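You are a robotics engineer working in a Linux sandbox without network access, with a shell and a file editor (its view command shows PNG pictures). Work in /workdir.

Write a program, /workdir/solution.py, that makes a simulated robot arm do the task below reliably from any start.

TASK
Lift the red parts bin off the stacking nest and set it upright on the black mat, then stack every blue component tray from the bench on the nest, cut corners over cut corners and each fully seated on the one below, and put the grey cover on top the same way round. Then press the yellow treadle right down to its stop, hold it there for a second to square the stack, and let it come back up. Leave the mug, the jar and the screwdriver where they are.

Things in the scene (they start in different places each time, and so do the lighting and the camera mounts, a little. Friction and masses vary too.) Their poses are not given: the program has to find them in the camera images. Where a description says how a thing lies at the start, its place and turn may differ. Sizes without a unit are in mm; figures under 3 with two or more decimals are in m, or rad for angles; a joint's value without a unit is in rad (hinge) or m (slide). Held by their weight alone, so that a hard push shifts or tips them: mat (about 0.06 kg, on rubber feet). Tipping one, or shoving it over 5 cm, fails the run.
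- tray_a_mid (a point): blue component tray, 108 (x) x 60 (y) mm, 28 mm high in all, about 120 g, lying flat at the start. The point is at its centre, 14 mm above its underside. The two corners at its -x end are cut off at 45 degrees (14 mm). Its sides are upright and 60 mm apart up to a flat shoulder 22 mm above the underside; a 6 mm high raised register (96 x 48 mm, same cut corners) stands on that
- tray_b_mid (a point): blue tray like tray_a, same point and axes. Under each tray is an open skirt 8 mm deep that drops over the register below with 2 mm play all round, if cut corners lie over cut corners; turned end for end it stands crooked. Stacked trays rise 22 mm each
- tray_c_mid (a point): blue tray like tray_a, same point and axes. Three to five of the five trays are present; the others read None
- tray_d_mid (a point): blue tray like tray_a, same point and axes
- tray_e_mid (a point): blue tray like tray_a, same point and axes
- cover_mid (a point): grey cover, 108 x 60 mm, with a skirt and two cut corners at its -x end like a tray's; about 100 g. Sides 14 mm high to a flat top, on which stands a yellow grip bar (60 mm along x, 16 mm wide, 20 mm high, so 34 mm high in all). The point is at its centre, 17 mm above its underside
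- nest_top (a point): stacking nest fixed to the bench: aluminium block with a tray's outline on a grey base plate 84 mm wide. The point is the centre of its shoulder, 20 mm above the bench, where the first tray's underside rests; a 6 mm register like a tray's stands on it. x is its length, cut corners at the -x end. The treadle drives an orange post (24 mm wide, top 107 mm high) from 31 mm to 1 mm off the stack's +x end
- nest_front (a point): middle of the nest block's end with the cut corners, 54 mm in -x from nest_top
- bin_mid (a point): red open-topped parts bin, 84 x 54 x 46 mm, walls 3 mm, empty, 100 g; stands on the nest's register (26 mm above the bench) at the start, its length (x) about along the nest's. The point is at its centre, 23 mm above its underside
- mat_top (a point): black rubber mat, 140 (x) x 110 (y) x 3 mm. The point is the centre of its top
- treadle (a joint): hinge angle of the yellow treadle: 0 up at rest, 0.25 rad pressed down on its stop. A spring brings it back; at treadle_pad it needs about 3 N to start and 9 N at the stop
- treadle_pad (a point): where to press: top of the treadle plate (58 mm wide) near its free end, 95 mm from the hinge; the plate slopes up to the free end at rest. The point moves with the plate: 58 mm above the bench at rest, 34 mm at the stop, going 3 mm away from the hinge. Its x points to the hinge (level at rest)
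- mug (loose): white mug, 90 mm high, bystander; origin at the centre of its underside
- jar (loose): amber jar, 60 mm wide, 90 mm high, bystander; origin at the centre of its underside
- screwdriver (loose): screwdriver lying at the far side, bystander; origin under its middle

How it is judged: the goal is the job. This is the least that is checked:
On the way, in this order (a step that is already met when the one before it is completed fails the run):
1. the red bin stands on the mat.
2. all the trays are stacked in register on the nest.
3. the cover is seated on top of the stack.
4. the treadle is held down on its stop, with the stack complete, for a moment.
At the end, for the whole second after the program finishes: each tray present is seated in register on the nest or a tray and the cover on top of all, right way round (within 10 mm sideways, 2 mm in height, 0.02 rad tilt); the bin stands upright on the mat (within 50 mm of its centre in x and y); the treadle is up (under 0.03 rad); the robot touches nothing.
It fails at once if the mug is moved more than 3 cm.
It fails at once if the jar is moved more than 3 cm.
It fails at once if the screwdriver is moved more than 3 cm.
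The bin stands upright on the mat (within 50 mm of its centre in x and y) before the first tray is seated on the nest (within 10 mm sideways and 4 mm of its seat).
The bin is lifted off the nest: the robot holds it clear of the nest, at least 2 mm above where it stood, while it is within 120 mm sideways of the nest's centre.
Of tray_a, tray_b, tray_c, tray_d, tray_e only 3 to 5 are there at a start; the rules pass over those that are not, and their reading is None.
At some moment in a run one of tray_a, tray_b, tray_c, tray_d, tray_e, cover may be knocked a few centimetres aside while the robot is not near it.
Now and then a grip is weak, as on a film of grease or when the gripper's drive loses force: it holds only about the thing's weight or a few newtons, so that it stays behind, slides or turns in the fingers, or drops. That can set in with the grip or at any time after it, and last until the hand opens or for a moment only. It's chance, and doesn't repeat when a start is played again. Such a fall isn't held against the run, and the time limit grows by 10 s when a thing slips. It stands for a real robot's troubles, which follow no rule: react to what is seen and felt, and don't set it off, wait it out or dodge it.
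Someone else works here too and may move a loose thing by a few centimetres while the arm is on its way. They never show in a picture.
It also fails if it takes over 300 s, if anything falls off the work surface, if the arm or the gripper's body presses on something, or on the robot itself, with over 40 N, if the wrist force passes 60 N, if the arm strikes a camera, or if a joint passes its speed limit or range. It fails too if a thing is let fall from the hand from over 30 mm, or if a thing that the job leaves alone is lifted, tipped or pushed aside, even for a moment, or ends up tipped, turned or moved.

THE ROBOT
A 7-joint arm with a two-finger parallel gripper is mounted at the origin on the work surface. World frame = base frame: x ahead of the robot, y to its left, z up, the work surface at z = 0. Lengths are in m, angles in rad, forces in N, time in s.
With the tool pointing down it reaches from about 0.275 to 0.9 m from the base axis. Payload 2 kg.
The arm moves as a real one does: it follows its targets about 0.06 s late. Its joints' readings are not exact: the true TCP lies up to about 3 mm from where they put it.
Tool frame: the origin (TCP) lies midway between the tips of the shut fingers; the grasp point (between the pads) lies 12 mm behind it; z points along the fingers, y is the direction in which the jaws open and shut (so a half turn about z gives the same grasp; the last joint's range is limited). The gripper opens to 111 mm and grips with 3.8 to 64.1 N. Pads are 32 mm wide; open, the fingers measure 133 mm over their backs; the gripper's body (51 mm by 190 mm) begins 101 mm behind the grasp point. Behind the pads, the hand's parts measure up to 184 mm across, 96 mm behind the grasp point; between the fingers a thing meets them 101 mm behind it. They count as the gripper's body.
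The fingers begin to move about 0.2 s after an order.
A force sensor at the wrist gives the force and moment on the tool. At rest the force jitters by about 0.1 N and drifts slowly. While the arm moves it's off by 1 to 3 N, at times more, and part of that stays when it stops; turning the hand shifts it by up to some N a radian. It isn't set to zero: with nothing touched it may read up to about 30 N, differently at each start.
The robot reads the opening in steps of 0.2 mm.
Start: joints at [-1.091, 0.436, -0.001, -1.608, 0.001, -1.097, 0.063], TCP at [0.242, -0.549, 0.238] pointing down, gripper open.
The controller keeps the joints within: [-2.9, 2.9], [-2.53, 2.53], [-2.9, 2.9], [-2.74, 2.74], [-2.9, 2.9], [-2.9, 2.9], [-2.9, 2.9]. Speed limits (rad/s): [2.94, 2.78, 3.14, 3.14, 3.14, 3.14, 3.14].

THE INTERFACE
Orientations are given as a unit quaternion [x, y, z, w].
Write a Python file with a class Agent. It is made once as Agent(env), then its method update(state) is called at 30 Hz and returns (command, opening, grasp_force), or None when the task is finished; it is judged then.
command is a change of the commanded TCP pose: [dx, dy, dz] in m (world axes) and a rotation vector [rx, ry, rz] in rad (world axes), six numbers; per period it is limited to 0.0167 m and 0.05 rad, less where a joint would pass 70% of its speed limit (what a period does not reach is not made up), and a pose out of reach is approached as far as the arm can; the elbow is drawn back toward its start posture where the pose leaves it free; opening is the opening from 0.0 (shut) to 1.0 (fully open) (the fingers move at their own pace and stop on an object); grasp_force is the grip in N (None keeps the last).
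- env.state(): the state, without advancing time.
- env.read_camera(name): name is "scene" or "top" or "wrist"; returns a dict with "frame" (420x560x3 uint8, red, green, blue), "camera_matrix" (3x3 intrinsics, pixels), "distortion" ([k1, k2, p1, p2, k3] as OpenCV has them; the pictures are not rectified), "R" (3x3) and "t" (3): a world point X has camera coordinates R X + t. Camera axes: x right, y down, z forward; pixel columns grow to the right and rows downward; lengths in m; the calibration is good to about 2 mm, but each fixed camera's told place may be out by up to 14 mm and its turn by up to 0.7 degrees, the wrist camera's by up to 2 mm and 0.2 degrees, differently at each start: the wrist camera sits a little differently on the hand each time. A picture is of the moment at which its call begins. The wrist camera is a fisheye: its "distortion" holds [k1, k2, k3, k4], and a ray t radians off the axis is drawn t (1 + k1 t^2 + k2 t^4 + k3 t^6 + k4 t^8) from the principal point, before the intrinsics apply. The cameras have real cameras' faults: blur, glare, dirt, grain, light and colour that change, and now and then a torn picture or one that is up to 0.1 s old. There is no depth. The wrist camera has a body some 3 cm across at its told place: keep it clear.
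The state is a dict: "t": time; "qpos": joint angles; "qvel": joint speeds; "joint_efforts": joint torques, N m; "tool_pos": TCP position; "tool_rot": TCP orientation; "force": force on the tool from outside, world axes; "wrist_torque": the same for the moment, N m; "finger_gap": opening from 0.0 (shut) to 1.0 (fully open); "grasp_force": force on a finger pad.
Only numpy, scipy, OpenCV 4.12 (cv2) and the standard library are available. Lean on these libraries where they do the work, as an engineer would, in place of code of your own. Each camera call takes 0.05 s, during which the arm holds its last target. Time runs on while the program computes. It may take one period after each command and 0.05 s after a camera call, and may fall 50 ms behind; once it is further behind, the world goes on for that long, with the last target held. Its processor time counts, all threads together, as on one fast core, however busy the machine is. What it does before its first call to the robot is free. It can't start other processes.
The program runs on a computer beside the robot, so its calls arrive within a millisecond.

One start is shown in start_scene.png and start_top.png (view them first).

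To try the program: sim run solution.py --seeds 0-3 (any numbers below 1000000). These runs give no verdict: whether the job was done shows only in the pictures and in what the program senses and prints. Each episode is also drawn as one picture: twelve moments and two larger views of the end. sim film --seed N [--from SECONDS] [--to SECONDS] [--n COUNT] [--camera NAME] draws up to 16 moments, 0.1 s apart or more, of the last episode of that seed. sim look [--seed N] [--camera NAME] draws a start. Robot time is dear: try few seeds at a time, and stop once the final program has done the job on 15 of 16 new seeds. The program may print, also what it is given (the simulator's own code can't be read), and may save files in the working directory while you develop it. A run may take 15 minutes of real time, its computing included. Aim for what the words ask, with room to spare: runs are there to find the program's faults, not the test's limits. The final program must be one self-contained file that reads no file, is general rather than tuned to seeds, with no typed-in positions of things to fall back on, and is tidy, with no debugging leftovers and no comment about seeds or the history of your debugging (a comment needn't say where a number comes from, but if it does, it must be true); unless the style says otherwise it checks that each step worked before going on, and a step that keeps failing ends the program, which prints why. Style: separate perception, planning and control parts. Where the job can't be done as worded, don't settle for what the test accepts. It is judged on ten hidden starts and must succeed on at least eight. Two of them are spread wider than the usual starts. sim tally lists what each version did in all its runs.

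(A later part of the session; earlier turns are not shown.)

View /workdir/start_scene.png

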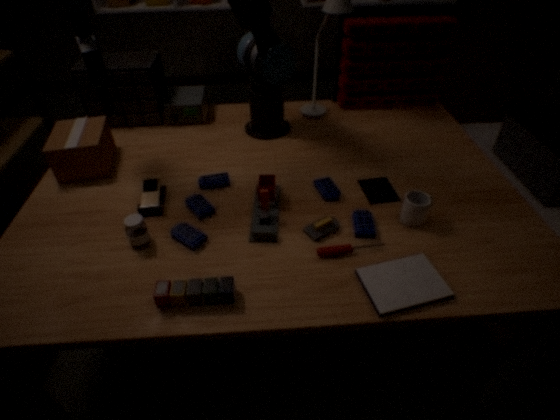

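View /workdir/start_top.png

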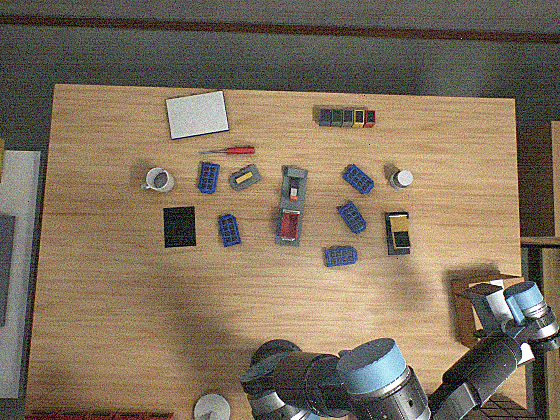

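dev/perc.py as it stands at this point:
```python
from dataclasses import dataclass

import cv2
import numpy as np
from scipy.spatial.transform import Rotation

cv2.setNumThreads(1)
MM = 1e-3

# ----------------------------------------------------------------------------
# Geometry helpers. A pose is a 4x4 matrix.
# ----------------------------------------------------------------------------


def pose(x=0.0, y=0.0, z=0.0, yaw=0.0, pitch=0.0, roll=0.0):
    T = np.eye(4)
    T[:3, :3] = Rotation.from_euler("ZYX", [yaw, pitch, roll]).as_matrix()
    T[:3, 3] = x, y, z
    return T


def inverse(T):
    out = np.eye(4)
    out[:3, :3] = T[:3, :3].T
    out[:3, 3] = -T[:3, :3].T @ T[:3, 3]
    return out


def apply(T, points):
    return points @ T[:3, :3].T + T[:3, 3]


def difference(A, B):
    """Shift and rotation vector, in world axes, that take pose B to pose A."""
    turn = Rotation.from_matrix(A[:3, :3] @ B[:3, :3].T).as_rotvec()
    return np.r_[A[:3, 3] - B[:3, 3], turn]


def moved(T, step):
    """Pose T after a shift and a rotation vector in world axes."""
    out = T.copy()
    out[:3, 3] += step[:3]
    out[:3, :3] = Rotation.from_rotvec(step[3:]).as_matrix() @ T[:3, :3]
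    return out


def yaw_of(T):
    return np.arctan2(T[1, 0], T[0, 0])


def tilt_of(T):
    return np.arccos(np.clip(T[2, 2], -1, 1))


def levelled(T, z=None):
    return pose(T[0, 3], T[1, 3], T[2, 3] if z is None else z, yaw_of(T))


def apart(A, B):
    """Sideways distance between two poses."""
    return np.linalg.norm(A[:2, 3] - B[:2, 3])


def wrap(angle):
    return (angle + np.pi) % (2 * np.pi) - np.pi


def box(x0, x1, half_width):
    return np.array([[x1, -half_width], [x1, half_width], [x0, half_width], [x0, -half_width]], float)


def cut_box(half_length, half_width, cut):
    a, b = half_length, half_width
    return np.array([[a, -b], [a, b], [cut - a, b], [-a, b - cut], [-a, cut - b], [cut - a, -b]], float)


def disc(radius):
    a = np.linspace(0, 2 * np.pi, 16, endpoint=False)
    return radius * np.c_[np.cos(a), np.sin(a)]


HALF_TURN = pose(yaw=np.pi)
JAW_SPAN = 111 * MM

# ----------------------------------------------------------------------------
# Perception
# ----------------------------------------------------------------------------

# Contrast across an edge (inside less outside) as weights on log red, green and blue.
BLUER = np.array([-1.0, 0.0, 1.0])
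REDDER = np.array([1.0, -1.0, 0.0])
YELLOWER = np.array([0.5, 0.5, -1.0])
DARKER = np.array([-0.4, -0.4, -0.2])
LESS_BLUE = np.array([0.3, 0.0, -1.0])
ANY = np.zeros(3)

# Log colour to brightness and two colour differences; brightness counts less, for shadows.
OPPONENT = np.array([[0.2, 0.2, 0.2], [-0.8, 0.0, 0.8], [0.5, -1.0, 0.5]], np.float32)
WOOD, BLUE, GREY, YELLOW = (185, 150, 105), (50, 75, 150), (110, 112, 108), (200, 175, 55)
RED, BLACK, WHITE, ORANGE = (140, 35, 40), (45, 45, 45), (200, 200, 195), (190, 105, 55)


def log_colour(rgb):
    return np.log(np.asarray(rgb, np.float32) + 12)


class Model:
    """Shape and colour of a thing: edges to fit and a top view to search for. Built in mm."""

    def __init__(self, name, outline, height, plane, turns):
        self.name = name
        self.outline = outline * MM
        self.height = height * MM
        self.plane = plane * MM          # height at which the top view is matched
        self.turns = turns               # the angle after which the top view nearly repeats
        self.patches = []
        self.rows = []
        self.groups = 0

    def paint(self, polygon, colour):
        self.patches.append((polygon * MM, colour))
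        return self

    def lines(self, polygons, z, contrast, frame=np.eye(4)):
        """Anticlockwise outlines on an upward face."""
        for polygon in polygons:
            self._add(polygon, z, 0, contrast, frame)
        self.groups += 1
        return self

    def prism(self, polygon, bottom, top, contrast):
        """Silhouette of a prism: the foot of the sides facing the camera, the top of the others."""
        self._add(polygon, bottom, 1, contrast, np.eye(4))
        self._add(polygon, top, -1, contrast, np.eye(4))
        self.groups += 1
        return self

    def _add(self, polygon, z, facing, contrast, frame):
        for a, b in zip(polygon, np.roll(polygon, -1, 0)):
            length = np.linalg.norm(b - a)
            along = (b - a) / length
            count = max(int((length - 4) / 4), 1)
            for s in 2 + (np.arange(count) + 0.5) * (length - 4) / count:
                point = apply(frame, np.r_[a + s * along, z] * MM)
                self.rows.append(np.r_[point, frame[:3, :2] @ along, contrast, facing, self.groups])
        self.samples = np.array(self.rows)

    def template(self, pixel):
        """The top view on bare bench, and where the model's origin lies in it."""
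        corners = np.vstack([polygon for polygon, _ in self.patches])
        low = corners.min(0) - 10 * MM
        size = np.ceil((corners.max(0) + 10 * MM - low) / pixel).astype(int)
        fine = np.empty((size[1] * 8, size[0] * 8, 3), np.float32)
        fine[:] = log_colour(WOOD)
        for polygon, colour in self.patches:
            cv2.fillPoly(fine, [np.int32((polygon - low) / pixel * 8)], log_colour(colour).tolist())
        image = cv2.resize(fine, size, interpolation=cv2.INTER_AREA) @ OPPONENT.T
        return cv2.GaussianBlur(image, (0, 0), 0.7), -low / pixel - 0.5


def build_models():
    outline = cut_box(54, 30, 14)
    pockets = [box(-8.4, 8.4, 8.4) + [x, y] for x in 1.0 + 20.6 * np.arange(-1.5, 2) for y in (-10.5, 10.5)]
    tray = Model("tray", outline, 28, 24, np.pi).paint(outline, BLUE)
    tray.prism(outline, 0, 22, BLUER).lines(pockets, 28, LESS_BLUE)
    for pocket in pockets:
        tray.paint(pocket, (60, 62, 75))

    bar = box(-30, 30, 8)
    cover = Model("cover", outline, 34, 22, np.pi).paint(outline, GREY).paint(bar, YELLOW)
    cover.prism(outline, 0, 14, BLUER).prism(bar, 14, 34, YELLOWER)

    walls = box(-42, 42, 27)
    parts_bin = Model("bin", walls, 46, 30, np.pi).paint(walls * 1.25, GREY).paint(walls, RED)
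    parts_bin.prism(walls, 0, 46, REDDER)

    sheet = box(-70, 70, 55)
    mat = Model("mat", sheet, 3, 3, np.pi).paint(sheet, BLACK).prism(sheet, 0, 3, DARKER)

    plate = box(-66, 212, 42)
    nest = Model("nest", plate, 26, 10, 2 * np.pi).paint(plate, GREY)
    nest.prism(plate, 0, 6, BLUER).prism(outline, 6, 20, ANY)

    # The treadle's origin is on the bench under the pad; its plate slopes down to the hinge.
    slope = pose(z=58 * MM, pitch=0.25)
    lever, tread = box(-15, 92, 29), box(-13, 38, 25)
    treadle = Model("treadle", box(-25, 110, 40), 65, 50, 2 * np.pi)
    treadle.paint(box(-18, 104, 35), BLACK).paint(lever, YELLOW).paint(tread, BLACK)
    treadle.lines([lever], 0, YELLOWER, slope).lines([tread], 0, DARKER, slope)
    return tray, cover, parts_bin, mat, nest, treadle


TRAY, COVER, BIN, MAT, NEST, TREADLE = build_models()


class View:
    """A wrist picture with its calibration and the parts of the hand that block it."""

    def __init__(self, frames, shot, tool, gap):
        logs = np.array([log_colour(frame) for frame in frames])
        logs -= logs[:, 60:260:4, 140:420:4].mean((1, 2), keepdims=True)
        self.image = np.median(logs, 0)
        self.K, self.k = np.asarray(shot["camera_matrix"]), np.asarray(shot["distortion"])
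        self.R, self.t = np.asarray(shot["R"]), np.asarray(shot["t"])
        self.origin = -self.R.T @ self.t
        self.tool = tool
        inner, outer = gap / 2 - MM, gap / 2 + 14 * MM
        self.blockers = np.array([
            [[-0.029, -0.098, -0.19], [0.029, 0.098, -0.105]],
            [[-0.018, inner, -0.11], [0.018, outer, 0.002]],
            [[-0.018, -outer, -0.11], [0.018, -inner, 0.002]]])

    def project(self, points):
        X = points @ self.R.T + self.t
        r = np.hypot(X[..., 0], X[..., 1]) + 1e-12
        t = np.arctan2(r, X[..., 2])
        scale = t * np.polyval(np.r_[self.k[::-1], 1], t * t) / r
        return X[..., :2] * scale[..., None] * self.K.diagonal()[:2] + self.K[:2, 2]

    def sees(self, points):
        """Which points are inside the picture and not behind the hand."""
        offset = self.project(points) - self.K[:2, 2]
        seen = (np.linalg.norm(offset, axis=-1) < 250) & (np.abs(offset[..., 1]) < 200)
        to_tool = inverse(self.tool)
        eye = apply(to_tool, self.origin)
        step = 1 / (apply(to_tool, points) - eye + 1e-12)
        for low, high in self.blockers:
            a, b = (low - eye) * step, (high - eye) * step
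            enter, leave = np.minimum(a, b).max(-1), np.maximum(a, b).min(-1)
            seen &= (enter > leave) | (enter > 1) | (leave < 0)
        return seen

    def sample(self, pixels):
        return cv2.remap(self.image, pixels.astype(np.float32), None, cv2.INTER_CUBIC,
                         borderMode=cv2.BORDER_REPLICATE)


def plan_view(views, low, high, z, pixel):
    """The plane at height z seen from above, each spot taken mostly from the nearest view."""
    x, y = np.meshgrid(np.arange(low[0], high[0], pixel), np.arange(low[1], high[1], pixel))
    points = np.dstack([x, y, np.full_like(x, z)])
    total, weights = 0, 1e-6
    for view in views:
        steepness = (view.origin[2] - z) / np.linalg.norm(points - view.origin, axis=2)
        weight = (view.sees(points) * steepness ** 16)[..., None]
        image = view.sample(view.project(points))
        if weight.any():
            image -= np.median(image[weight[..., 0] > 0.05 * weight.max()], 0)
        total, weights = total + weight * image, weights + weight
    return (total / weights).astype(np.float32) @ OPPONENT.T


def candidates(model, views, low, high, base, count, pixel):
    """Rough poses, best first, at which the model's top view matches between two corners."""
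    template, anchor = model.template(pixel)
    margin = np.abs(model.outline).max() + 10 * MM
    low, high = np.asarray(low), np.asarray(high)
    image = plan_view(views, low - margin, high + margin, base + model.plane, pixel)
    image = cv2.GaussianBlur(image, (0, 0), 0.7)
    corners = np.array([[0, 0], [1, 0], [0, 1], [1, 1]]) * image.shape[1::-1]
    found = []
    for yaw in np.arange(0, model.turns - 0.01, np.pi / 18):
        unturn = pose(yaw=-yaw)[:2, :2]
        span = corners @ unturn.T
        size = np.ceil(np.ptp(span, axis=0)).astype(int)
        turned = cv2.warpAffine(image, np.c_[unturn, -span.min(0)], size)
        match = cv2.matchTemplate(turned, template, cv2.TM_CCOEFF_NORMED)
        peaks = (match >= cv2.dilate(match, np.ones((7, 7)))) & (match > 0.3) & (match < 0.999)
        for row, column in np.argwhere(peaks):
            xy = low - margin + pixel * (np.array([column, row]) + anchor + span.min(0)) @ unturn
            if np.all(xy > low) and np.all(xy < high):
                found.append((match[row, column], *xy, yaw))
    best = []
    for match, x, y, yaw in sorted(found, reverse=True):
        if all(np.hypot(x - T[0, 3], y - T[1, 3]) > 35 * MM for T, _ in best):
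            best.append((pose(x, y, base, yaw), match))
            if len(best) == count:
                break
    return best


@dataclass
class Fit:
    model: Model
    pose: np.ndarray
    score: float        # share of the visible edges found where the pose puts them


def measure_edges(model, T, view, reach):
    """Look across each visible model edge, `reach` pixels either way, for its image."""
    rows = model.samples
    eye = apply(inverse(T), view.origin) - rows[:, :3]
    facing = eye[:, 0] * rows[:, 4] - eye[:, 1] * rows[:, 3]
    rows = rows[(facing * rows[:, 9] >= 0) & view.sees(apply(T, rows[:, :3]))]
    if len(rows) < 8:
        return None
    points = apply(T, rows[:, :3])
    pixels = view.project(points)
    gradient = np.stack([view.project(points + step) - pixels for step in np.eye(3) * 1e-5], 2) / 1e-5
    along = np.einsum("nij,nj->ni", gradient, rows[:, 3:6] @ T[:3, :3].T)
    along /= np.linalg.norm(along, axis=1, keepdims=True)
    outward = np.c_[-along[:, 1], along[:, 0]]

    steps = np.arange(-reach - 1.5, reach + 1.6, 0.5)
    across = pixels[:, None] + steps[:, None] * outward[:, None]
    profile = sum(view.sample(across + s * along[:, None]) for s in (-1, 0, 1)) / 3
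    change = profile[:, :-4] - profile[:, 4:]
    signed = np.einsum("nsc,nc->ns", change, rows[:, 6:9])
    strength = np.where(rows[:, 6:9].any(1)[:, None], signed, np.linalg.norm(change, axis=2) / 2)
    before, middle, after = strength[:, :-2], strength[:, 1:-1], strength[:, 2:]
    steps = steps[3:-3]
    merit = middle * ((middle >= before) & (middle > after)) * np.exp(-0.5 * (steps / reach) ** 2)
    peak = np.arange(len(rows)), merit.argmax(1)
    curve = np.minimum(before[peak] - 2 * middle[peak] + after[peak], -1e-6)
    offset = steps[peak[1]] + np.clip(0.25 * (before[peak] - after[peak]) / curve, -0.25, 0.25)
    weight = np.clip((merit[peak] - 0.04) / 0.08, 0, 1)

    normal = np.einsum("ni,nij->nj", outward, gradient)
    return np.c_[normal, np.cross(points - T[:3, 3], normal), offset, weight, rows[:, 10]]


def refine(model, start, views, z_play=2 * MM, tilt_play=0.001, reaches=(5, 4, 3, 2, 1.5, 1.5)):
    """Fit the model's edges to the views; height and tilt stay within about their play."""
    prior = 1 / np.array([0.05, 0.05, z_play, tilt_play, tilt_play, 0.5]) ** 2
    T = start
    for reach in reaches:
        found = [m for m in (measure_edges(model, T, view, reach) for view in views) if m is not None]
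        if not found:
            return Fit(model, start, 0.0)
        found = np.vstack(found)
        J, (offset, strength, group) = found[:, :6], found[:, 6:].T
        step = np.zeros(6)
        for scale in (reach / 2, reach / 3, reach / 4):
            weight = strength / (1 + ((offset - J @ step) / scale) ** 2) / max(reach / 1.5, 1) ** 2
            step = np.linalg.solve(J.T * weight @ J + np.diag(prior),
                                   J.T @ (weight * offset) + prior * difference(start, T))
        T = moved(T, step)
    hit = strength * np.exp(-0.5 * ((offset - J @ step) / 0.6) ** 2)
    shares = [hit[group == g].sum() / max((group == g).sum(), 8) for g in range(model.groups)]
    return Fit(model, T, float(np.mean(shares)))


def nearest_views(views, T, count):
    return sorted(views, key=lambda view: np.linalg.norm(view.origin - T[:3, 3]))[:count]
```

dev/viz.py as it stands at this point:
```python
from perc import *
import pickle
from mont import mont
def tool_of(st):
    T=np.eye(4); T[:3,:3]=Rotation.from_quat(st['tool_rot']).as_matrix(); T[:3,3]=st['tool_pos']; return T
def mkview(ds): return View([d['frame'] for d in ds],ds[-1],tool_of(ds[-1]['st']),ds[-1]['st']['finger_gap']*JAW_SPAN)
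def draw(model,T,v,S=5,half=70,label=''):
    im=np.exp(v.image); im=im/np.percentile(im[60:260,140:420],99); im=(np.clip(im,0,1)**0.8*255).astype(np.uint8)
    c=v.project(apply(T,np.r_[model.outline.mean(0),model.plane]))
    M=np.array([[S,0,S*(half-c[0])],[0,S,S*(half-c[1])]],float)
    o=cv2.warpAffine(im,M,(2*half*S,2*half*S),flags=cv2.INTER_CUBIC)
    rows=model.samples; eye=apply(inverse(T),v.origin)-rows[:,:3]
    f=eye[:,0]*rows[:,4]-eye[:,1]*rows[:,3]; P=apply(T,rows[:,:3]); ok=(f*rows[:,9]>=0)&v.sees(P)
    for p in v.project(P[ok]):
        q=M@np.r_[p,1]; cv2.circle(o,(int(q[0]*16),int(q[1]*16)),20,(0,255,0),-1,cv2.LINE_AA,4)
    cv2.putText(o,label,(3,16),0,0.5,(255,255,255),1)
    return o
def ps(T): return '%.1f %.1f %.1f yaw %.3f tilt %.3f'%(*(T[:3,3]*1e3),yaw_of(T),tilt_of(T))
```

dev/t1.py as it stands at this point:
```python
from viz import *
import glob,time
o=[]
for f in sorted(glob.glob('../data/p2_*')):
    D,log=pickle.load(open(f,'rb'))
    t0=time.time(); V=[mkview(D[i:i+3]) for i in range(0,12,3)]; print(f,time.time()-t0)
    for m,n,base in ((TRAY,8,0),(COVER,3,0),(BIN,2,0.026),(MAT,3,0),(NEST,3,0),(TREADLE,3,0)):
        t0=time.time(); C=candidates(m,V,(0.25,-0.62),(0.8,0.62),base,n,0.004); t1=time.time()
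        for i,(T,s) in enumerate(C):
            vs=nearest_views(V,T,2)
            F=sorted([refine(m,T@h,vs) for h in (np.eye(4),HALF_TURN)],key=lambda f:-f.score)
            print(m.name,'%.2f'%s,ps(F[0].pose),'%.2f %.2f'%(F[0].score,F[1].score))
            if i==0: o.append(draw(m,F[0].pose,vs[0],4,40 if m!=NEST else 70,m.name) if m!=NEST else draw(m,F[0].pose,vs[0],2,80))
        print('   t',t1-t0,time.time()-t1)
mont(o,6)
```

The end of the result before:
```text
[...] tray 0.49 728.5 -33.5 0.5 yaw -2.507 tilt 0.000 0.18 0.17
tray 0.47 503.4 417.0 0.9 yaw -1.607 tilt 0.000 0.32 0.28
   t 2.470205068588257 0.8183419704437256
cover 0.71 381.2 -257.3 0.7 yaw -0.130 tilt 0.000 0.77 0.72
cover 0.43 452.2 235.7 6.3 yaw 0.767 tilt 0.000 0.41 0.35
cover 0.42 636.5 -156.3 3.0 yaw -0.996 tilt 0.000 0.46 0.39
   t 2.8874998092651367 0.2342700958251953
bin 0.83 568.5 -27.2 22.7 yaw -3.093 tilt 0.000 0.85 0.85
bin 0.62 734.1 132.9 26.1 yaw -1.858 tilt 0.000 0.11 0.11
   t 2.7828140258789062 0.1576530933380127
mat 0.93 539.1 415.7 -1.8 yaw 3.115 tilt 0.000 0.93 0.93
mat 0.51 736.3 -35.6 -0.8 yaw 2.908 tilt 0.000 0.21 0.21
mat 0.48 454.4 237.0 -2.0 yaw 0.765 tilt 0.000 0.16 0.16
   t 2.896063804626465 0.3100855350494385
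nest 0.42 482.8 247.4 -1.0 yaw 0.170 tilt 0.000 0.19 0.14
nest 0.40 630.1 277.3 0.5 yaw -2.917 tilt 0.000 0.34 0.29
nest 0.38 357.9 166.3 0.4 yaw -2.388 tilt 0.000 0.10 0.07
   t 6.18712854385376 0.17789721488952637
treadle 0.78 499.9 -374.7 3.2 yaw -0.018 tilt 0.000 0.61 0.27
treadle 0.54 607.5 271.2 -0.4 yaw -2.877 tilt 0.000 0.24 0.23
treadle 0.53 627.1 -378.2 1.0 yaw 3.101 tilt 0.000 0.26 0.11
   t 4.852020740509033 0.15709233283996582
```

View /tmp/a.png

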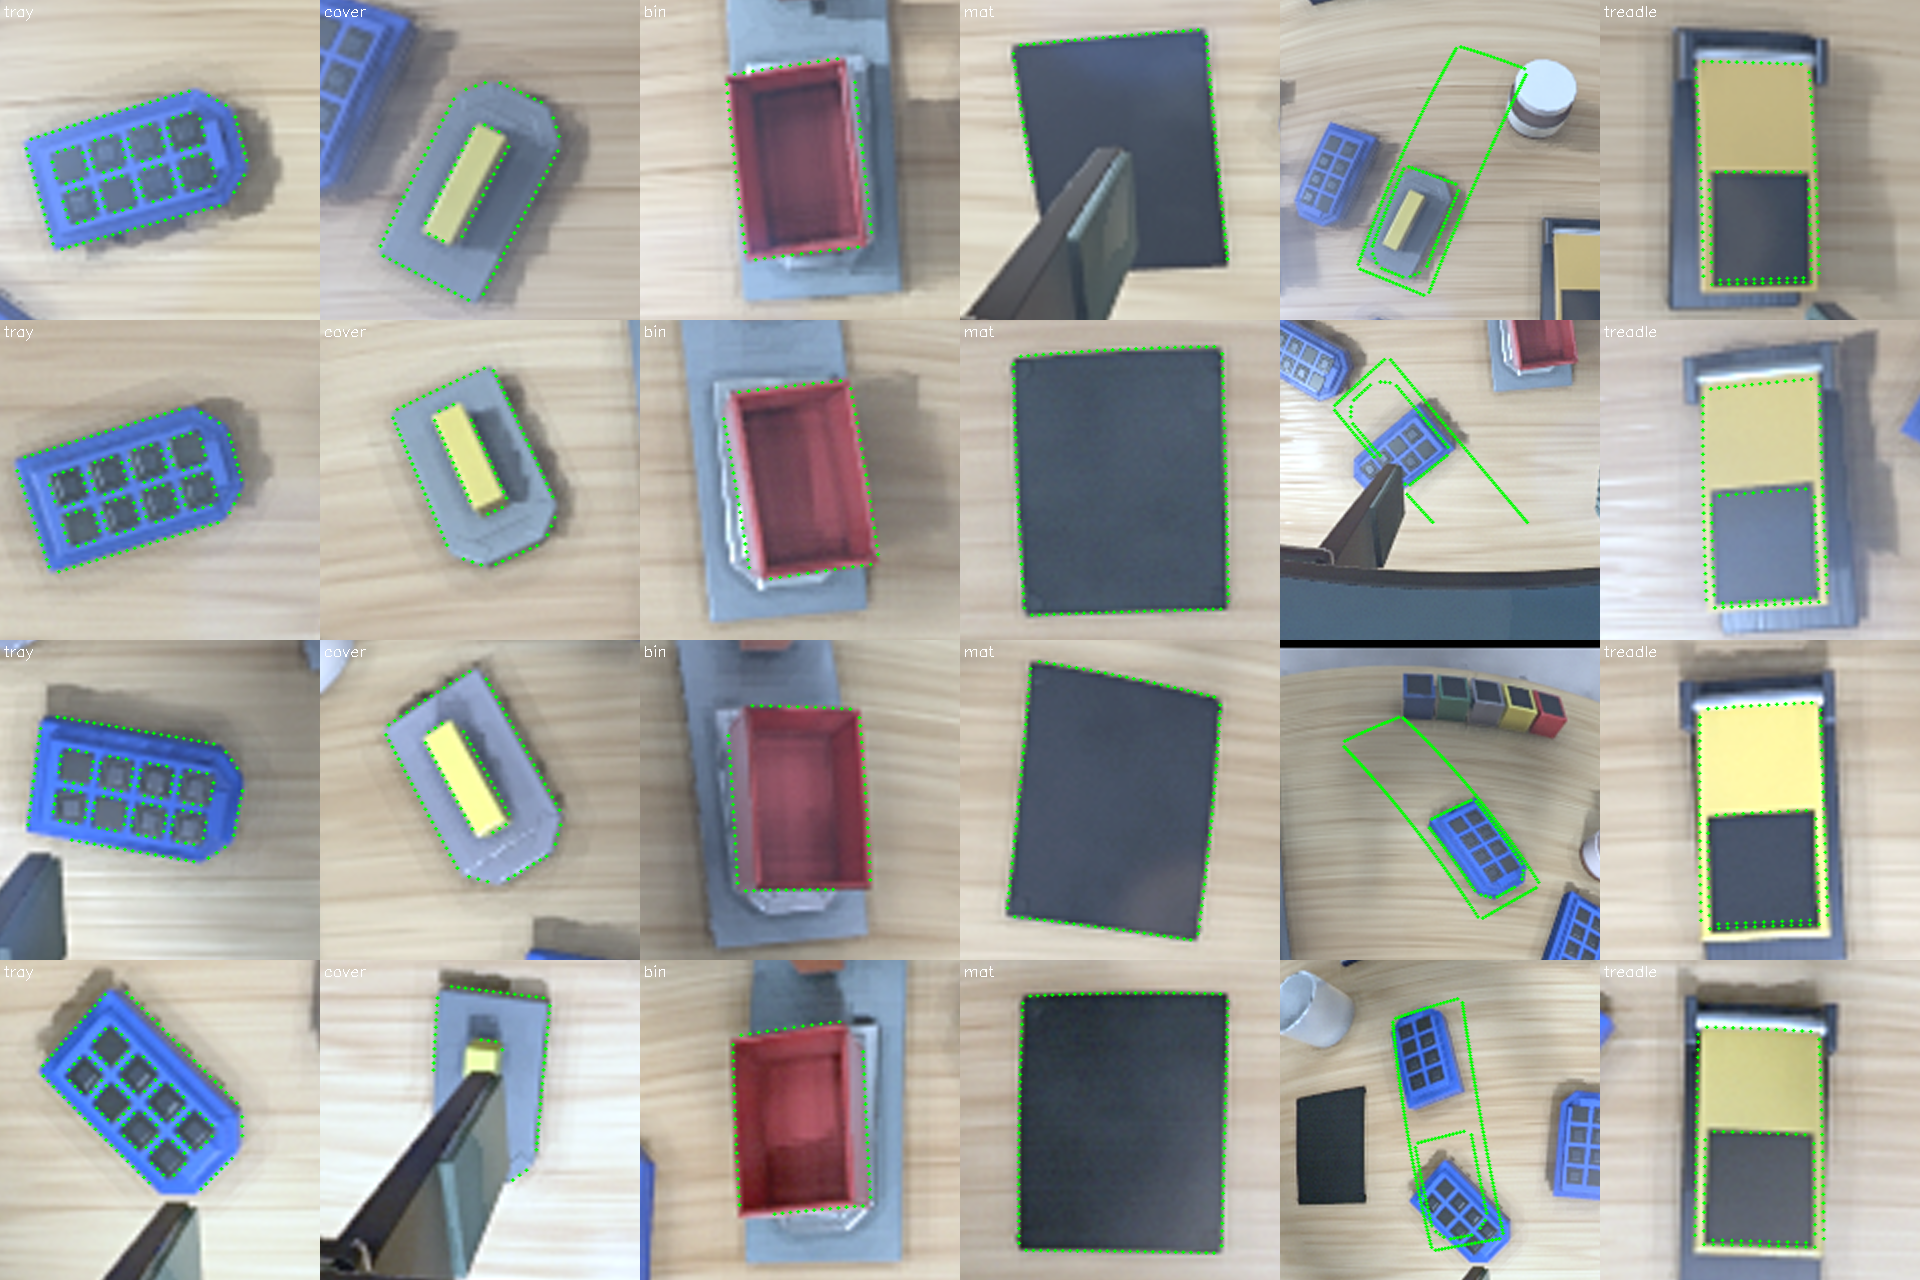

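```bash
cd /workdir/dev; python3 - <<'E'
s=open('perc.py').read()
a=s.index('class View:'); b=s.index('@dataclass\nclass Fit')
new='''class View:
    """A wrist picture, the median of three frames, with its calibration."""

    ROWS = 300      # the rows below these show only the gripper

    def __init__(self, shots, tool, gap):
        logs = [log_colour(shot["frame"][:self.ROWS]) for shot in shots]
        a, b, c = [image - image[60:260:4, 140:420:4].mean((0, 1)) for image in logs]
        self.image = np.maximum(np.minimum(a, b), np.minimum(np.maximum(a, b), c))
        shot = shots[-1]
        self.K, self.k = np.asarray(shot["camera_matrix"]), np.asarray(shot["distortion"])
        self.R, self.t = np.asarray(shot["R"]), np.asarray(shot["t"])
        self.origin = -self.R.T @ self.t
        self.tool = tool
        self.clear = np.zeros(self.image.shape[:2], np.uint8)
        cv2.circle(self.clear, np.int32(self.K[:2, 2]).tolist(), 250, 1, -1)
        inner, outer = gap / 2 - MM, gap / 2 + 14 * MM
        self.blank(tool, [-0.029, -0.098, -0.19], [0.029, 0.098, -0.107])
        self.blank(tool, [-0.018, inner, -0.11], [0.018, outer, 0.002])
        self.blank(tool, [-0.018, -outer, -0.11], [0.018, -inner, 0.002])

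    def blank(self, T, low, high):
        """Mark as hidden what lies behind a box, given by two corners in frame T."""
        ring = np.array([[0, 0], [1, 0], [1, 1], [0, 1], [0, 0]])
        ring = np.vstack([np.linspace(a, b, 8) for a, b in zip(ring, ring[1:])])
        for axis in range(3):
            for side in (0, 1):
                face = low + np.insert(ring, axis, side, 1) * np.subtract(high, low)
                cv2.fillPoly(self.clear, [np.int32(np.round(self.project(apply(T, face))))], 0)

    def project(self, points):
        X = points @ self.R.T + self.t
        r = np.hypot(X[..., 0], X[..., 1]) + 1e-12
        t = np.arctan2(r, X[..., 2])
        scale = t * np.polyval(np.r_[self.k[::-1], 1], t * t) / r
        return X[..., :2] * scale[..., None] * self.K.diagonal()[:2] + self.K[:2, 2]

    def sees(self, pixels):
        """Which pixels show the scene and not the hand."""
        grid = np.float32(pixels.reshape(len(pixels), -1, 2))
        return cv2.remap(self.clear, grid, None, cv2.INTER_NEAREST).reshape(pixels.shape[:-1]) > 0

    def sample(self, pixels):
        return cv2.remap(self.image, np.float32(pixels), None, cv2.INTER_CUBIC,
                         borderMode=cv2.BORDER_REPLICATE)


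def plan_view(views, low, shape, z, pixel):
    """The plane at height z seen from above, each spot taken mostly from the nearest view."""
    rows, columns = np.indices(shape)
    points = np.dstack([low[0] + pixel * columns, low[1] + pixel * rows, np.full(shape, z)])
    total, weights = 0, 1e-7
    for view in views:
        pixels = view.project(points)
        steepness = (view.origin[2] - z) ** 2 / ((points - view.origin) ** 2).sum(2)
        weight = view.sees(pixels) * steepness ** 8
        image = view.sample(pixels)
        if weight.any():
            image -= np.median(image[weight > 0.05 * weight.max()][::3], 0)
        total, weights = total + weight[..., None] * image, weights + weight[..., None]
    return cv2.GaussianBlur(np.float32(total / weights) @ OPPONENT.T, (0, 0), 0.7)


def candidates(model, views, low, high, base, count):
    """Rough poses, best first, at which the model's top view matches between two corners.

    Normalised cross-correlation under the turned template's mask, computed by FFT.
    """
    templates = model.templates
    radius = templates[0][2].shape[0] // 2
    low, high = np.asarray(low), np.asarray(high)
    columns, rows = np.ceil((high - low) / PLAN_PIXEL).astype(int)
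    shape = [fft.next_fast_len(n + 2 * radius, True) for n in (rows, columns)]
    image = plan_view(views, low - radius * PLAN_PIXEL, shape, base + model.plane, PLAN_PIXEL)
    spectra = fft.rfft2(np.dstack([image, (image ** 2).sum(2)]).transpose(2, 0, 1))
    matches = []
    for _, template, mask in templates:
        kernels = np.conj(fft.rfft2(np.concatenate([template, mask[None]]), shape))
        product = fft.irfft2((spectra[:3] * kernels[:3]).sum(0), shape)[:rows, :columns]
        sums = fft.irfft2(spectra * kernels[3], shape)[:, :rows, :columns]
        spread = sums[3] - (sums[:3] ** 2).sum(0) / mask.sum()
        matches.append(product / np.sqrt(np.maximum(spread, 0) + 0.002 * mask.sum()))
    match, turn = np.max(matches, 0), np.argmax(matches, 0)
    found = []
    while len(found) < count and match.max() > 0.3:
        row, column = np.unravel_index(match.argmax(), match.shape)
        x, y = low + PLAN_PIXEL * np.array([column, row])
        found.append((pose(x, y, base, templates[turn[row, column]][0]), match[row, column]))
        cv2.circle(match, (int(column), int(row)), 9, 0, -1)
    return found


'''
s=s[:a]+new+s[b:]
a=s.index('    def template(self, pixel)'); b=s.index('def build_models')
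s=s[:a]+'''    @cached_property
    def templates(self):
        """(yaw, zero-mean top view on bare bench, its mask) for each turn of the model."""
        fine, margin = PLAN_PIXEL / 4, 10 * MM
        size = 2 * int(np.ceil((np.linalg.norm(self.outline, axis=1).max() + margin) / PLAN_PIXEL)) + 1
        out = []
        for yaw in np.arange(0, self.turns - 0.01, np.pi / 18):
            image = np.full((4 * size, 4 * size, 3), log_colour(WOOD))
            mask = np.zeros(image.shape[:2], np.uint8)
            for polygon, colour in self.patches:
                corners = [np.int32(polygon @ pose(yaw=yaw)[:2, :2].T / fine + 2 * size)]
                cv2.fillPoly(image, corners, log_colour(colour).tolist())
                cv2.fillPoly(mask, corners, 1)
                cv2.polylines(mask, corners, True, 1, int(2 * margin / fine))
            mask = np.float32(mask[2::4, 2::4])
            image = cv2.resize(image, (size, size), interpolation=cv2.INTER_AREA) @ OPPONENT.T
            image = cv2.GaussianBlur(image, (0, 0), 0.7)
            image = (image - image[mask > 0].mean(0)).transpose(2, 0, 1) * mask
            out.append((yaw, image / np.linalg.norm(image), mask))
        return out


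'''+s[b:]
s=s.replace("from dataclasses import dataclass\n","from dataclasses import dataclass\nfrom functools import cached_property\n").replace("from scipy.spatial","from scipy import fft\nfrom scipy.spatial")
s=s.replace("def log_colour","PLAN_PIXEL = 4 * MM\n\n\ndef log_colour")
s=s.replace("view.sees(apply(T, rows[:, :3]))","view.sees(view.project(apply(T, rows[:, :3])))")
s=s.replace("box(-15, 92, 29), box(-13, 38, 25)","box(-20, 92, 29), box(-16, 38, 25)")
open('perc.py','w').write(s)
s=open('viz.py').read()
s=s.replace("View([d['frame'] for d in ds],ds[-1],","View((list(ds)*3)[:3],").replace("v.sees(P)","v.sees(v.project(P))")
open('viz.py','w').write(s)
E
cat > t2.py <<'E'
from viz import *
import glob,time
np.set_printoptions(precision=2,suppress=True,linewidth=200)
def resid(m,T,vs):
    # mean outward residual (mm) per straight segment
    acc={}
    for v in vs:
        rows=m.samples; eye=apply(inverse(T),v.origin)-rows[:,:3]
        f=eye[:,0]*rows[:,4]-eye[:,1]*rows[:,3]
        rows=rows[(f*rows[:,9]>=0)&v.sees(v.project(apply(T,rows[:,:3])))]
        M=measure_edges(m,T,v,3)
        if M is None: continue
        for r,q in zip(rows,M):
            n=np.array([r[4],-r[3],0]); 
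            if q[7]>0.5: acc.setdefault((int(r[10]),tuple(np.round(n[:2],1)+0),round(1e3*n@r[:3]),int(r[9])),[]).append(q[6]/(q[:3]@(T[:3,:3]@n))*1e3)
    for k in sorted(acc): print('   g%d n=(%.1f,%.1f) d=%d f=%d'%(k[0],*k[1],k[2],k[3]),'%.2f (n %d, sd %.2f)'%(np.median(acc[k]),len(acc[k]),np.std(acc[k])))
if __name__=='__main__':
    D,log=pickle.load(open('../data/p1_0.pk','rb'))
    g=lambda t:[mkview([d]) for d in D if d['tag']==t]
    V=g('tray'); T=pose(0.4429,0.331,0,0.4335)
    for v in V:
        F=refine(TRAY,T,[v],0.02,0.1); print(ps(F.pose),F.score); T=levelled(F.pose,0)
    F=refine(TRAY,T,V,0.02); print(ps(F.pose),F.score); resid(TRAY,F.pose,V[2:])
    V=g('nest'); T=pose(0.543,0.102,0,0.02)
    for v in V:
        F=refine(NEST,T,[v],0.02); print(ps(F.pose),F.score); T=levelled(F.pose,0)
    V2=g('tray')+g('yel')+g('survey')
    F=refine(NEST,T,V+V2,0.02); print(ps(F.pose),F.score); resid(NEST,F.pose,V); print(); resid(NEST,F.pose,V2)
    mont([draw(NEST,F.pose,v,4,100) for v in (V[0],V[-1],V2[0],V2[6])],2)
    for f in sorted(glob.glob('../data/p2_*')):
        D,log=pickle.load(open(f,'rb'))
        t0=time.time();V=[mkview(D[i:i+3]) for i in range(0,12,3)];t1=time.time()
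        C=candidates(TREADLE,V,(0.25,-0.62),(0.8,0.62),0,1); print(t1-t0,time.time()-t1,C[0][1])
        vs=nearest_views(V,C[0][0],2); F=refine(TREADLE,C[0][0],vs); print(ps(F.pose),F.score); resid(TREADLE,F.pose,vs)
E
python3 t2.py
```

View /tmp/a.png

```text
445.9 342.6 -0.5 yaw 0.433 tilt 0.004 0.4082866556856969
444.4 346.8 2.4 yaw 0.431 tilt 0.100 0.38123124139340714
444.1 346.8 2.7 yaw 0.430 tilt 0.106 0.36788335085043583
444.0 346.9 3.0 yaw 0.434 tilt 0.101 0.3728649895097682
443.1 346.1 1.1 yaw 0.426 tilt 0.112 0.3804849128814072
443.0 346.7 2.9 yaw 0.427 tilt 0.099 0.3804712434813724
443.7 349.0 3.7 yaw 0.432 tilt 0.000 0.3266567386052335
   g0 n=(-1.0,0.0) d=54 f=-1 -3.01 (n 4, sd 1.58)
   g0 n=(-0.7,-0.7) d=49 f=-1 2.77 (n 2, sd 0.06)
   g0 n=(0.0,-1.0) d=30 f=-1 0.33 (n 81, sd 0.42)
   g0 n=(1.0,0.0) d=54 f=1 -1.15 (n 32, sd 0.47)
   g1 n=(-1.0,0.0) d=-24 f=0 0.05 (n 20, sd 1.25)
   g1 n=(-1.0,0.0) d=-3 f=0 -0.41 (n 20, sd 1.57)
   g1 n=(-1.0,0.0) d=18 f=0 -0.19 (n 16, sd 0.77)
   g1 n=(-1.0,0.0) d=38 f=0 -0.46 (n 7, sd 0.40)
   g1 n=(0.0,-1.0) d=-2 f=0 -1.14 (n 48, sd 0.20)
   g1 n=(0.0,-1.0) d=19 f=0 -0.63 (n 6, sd 1.57)
   g1 n=(0.0,1.0) d=-2 f=0 1.68 (n 30, sd 0.72)
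   g1 n=(0.0,1.0) d=19 f=0 1.19 (n 19, sd 2.52)
   g1 n=(1.0,0.0) d=-22 f=0 0.07 (n 8, sd 0.13)
   g1 n=(1.0,0.0) d=-1 f=0 0.42 (n 14, sd 1.37)
   g1 n=(1.0,0.0) d=20 f=0 0.06 (n 9, sd 1.44)
   g1 n=(1.0,0.0) d=40 f=0 -0.14 (n 13, sd 1.05)
549.7 97.6 5.6 yaw 0.042 tilt 0.000 0.7801439413820888
549.7 97.6 5.7 yaw 0.042 tilt 0.000 0.7784973864941844
549.1 97.6 3.7 yaw 0.041 tilt 0.000 0.741828885901883
549.2 97.6 3.5 yaw 0.041 tilt 0.000 0.7357920290266995
548.8 97.7 4.2 yaw 0.041 tilt 0.000 0.758902542360345
548.7 97.7 4.1 yaw 0.041 tilt 0.000 0.7587390799041575
549.3 97.6 3.0 yaw 0.040 tilt 0.001 0.6781371567145394
   g0 n=(-1.0,0.0) d=66 f=-1 4.12 (n 80, sd 0.19)
   g0 n=(0.0,-1.0) d=42 f=-1 0.24 (n 378, sd 0.67)
   g0 n=(0.0,1.0) d=42 f=-1 0.18 (n 402, sd 0.20)
   g0 n=(1.0,0.0) d=212 f=-1 2.41 (n 87, sd 3.98)
   g1 n=(-1.0,0.0) d=54 f=-1 -1.59 (n 28, sd 0.32)
   g1 n=(-0.7,-0.7) d=49 f=-1 -1.39 (n 16, sd 0.09)
   g1 n=(-0.7,0.7) d=49 f=-1 -0.11 (n 14, sd 0.14)
   g1 n=(0.0,-1.0) d=30 f=-1 -0.87 (n 132, sd 0.61)
   g1 n=(0.0,1.0) d=30 f=-1 -0.16 (n 132, sd 0.21)
   g1 n=(1.0,0.0) d=54 f=1 -0.37 (n 84, sd 0.27)

   g0 n=(-1.0,0.0) d=66 f=-1 -0.29 (n 144, sd 1.82)
   g0 n=(-1.0,0.0) d=66 f=1 5.97 (n 40, sd 0.15)
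   g0 n=(0.0,-1.0) d=42 f=-1 0.10 (n 576, sd 2.91)
   g0 n=(0.0,-1.0) d=42 f=1 -0.02 (n 135, sd 0.78)
   g0 n=(0.0,1.0) d=42 f=-1 -1.71 (n 124, sd 6.02)
   g0 n=(0.0,1.0) d=42 f=1 -0.40 (n 680, sd 1.06)
   g0 n=(1.0,0.0) d=212 f=-1 -2.72 (n 122, sd 4.93)
   g1 n=(-1.0,0.0) d=54 f=-1 -2.14 (n 56, sd 1.98)
   g1 n=(-1.0,0.0) d=54 f=1 2.33 (n 14, sd 1.76)
   g1 n=(-0.7,-0.7) d=49 f=-1 1.83 (n 24, sd 3.25)
   g1 n=(-0.7,-0.7) d=49 f=1 -3.49 (n 6, sd 0.26)
   g1 n=(-0.7,0.7) d=49 f=-1 1.89 (n 6, sd 2.22)
   g1 n=(-0.7,0.7) d=49 f=1 -1.64 (n 28, sd 3.15)
   g1 n=(0.0,-1.0) d=30 f=-1 -1.48 (n 216, sd 1.74)
   g1 n=(0.0,-1.0) d=30 f=1 -1.86 (n 42, sd 4.29)
   g1 n=(0.0,1.0) d=30 f=-1 -5.40 (n 44, sd 2.42)
   g1 n=(0.0,1.0) d=30 f=1 -0.07 (n 220, sd 2.67)
   g1 n=(1.0,0.0) d=54 f=-1 -0.30 (n 167, sd 3.01)
0.11229157447814941 0.7919440269470215 0.77754825
433.9 -443.9 2.9 yaw 0.014 tilt 0.000 0.7791674215225903
   g0 n=(-1.0,0.0) d=19 f=0 -0.05 (n 23, sd 0.24)
   g0 n=(0.0,-1.0) d=28 f=0 0.88 (n 53, sd 1.41)
   g0 n=(0.0,1.0) d=28 f=0 2.16 (n 54, sd 3.79)
   g0 n=(1.0,0.0) d=89 f=0 0.93 (n 26, sd 0.70)
   g1 n=(-1.0,0.0) d=16 f=0 -0.21 (n 20, sd 0.55)
   g1 n=(0.0,-1.0) d=24 f=0 -0.56 (n 24, sd 0.37)
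   g1 n=(0.0,1.0) d=24 f=0 -0.58 (n 24, sd 0.21)
   g1 n=(1.0,0.0) d=37 f=0 -0.26 (n 22, sd 0.39)
0.07259345054626465 0.6009609699249268 0.73675346
455.5 442.7 1.4 yaw 0.052 tilt 0.000 0.8403146606654346
   g0 n=(-1.0,0.0) d=19 f=0 -0.03 (n 26, sd 0.50)
   g0 n=(0.0,-1.0) d=28 f=0 1.14 (n 54, sd 3.21)
   g0 n=(0.0,1.0) d=28 f=0 0.47 (n 54, sd 1.00)
   g0 n=(1.0,0.0) d=89 f=0 0.33 (n 26, sd 0.70)
   g1 n=(-1.0,0.0) d=16 f=0 0.29 (n 22, sd 0.15)
   g1 n=(0.0,-1.0) d=24 f=0 -0.27 (n 24, sd 0.21)
   g1 n=(0.0,1.0) d=24 f=0 -0.80 (n 24, sd 0.93)
   g1 n=(1.0,0.0) d=37 f=0 0.12 (n 22, sd 0.42)
0.07873702049255371 0.647005558013916 0.83597565
476.1 403.1 3.0 yaw 0.035 tilt 0.000 0.7827821548966751
   g0 n=(-1.0,0.0) d=19 f=0 0.52 (n 26, sd 0.39)
   g0 n=(0.0,-1.0) d=28 f=0 1.72 (n 54, sd 3.22)
   g0 n=(0.0,1.0) d=28 f=0 0.90 (n 54, sd 1.00)
   g0 n=(1.0,0.0) d=89 f=0 1.10 (n 26, sd 0.34)
   g1 n=(-1.0,0.0) d=16 f=0 0.22 (n 22, sd 0.19)
   g1 n=(0.0,-1.0) d=24 f=0 -0.15 (n 24, sd 0.31)
   g1 n=(0.0,1.0) d=24 f=0 -0.99 (n 24, sd 0.83)
   g1 n=(1.0,0.0) d=37 f=0 0.11 (n 22, sd 0.17)
0.08297276496887207 0.5649466514587402 0.7731996
500.8 -374.8 2.7 yaw -0.018 tilt 0.000 0.7506642948490446
   g0 n=(-1.0,0.0) d=19 f=0 0.23 (n 26, sd 0.83)
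   g0 n=(0.0,-1.0) d=28 f=0 0.85 (n 54, sd 1.04)
   g0 n=(0.0,1.0) d=28 f=0 1.18 (n 54, sd 3.02)
   g0 n=(1.0,0.0) d=89 f=0 0.11 (n 26, sd 1.19)
   g1 n=(-1.0,0.0) d=16 f=0 -0.41 (n 22, sd 0.86)
   g1 n=(0.0,-1.0) d=24 f=0 -0.66 (n 24, sd 0.30)
   g1 n=(0.0,1.0) d=24 f=0 -0.63 (n 24, sd 0.32)
   g1 n=(1.0,0.0) d=37 f=0 0.26 (n 22, sd 0.55)
```

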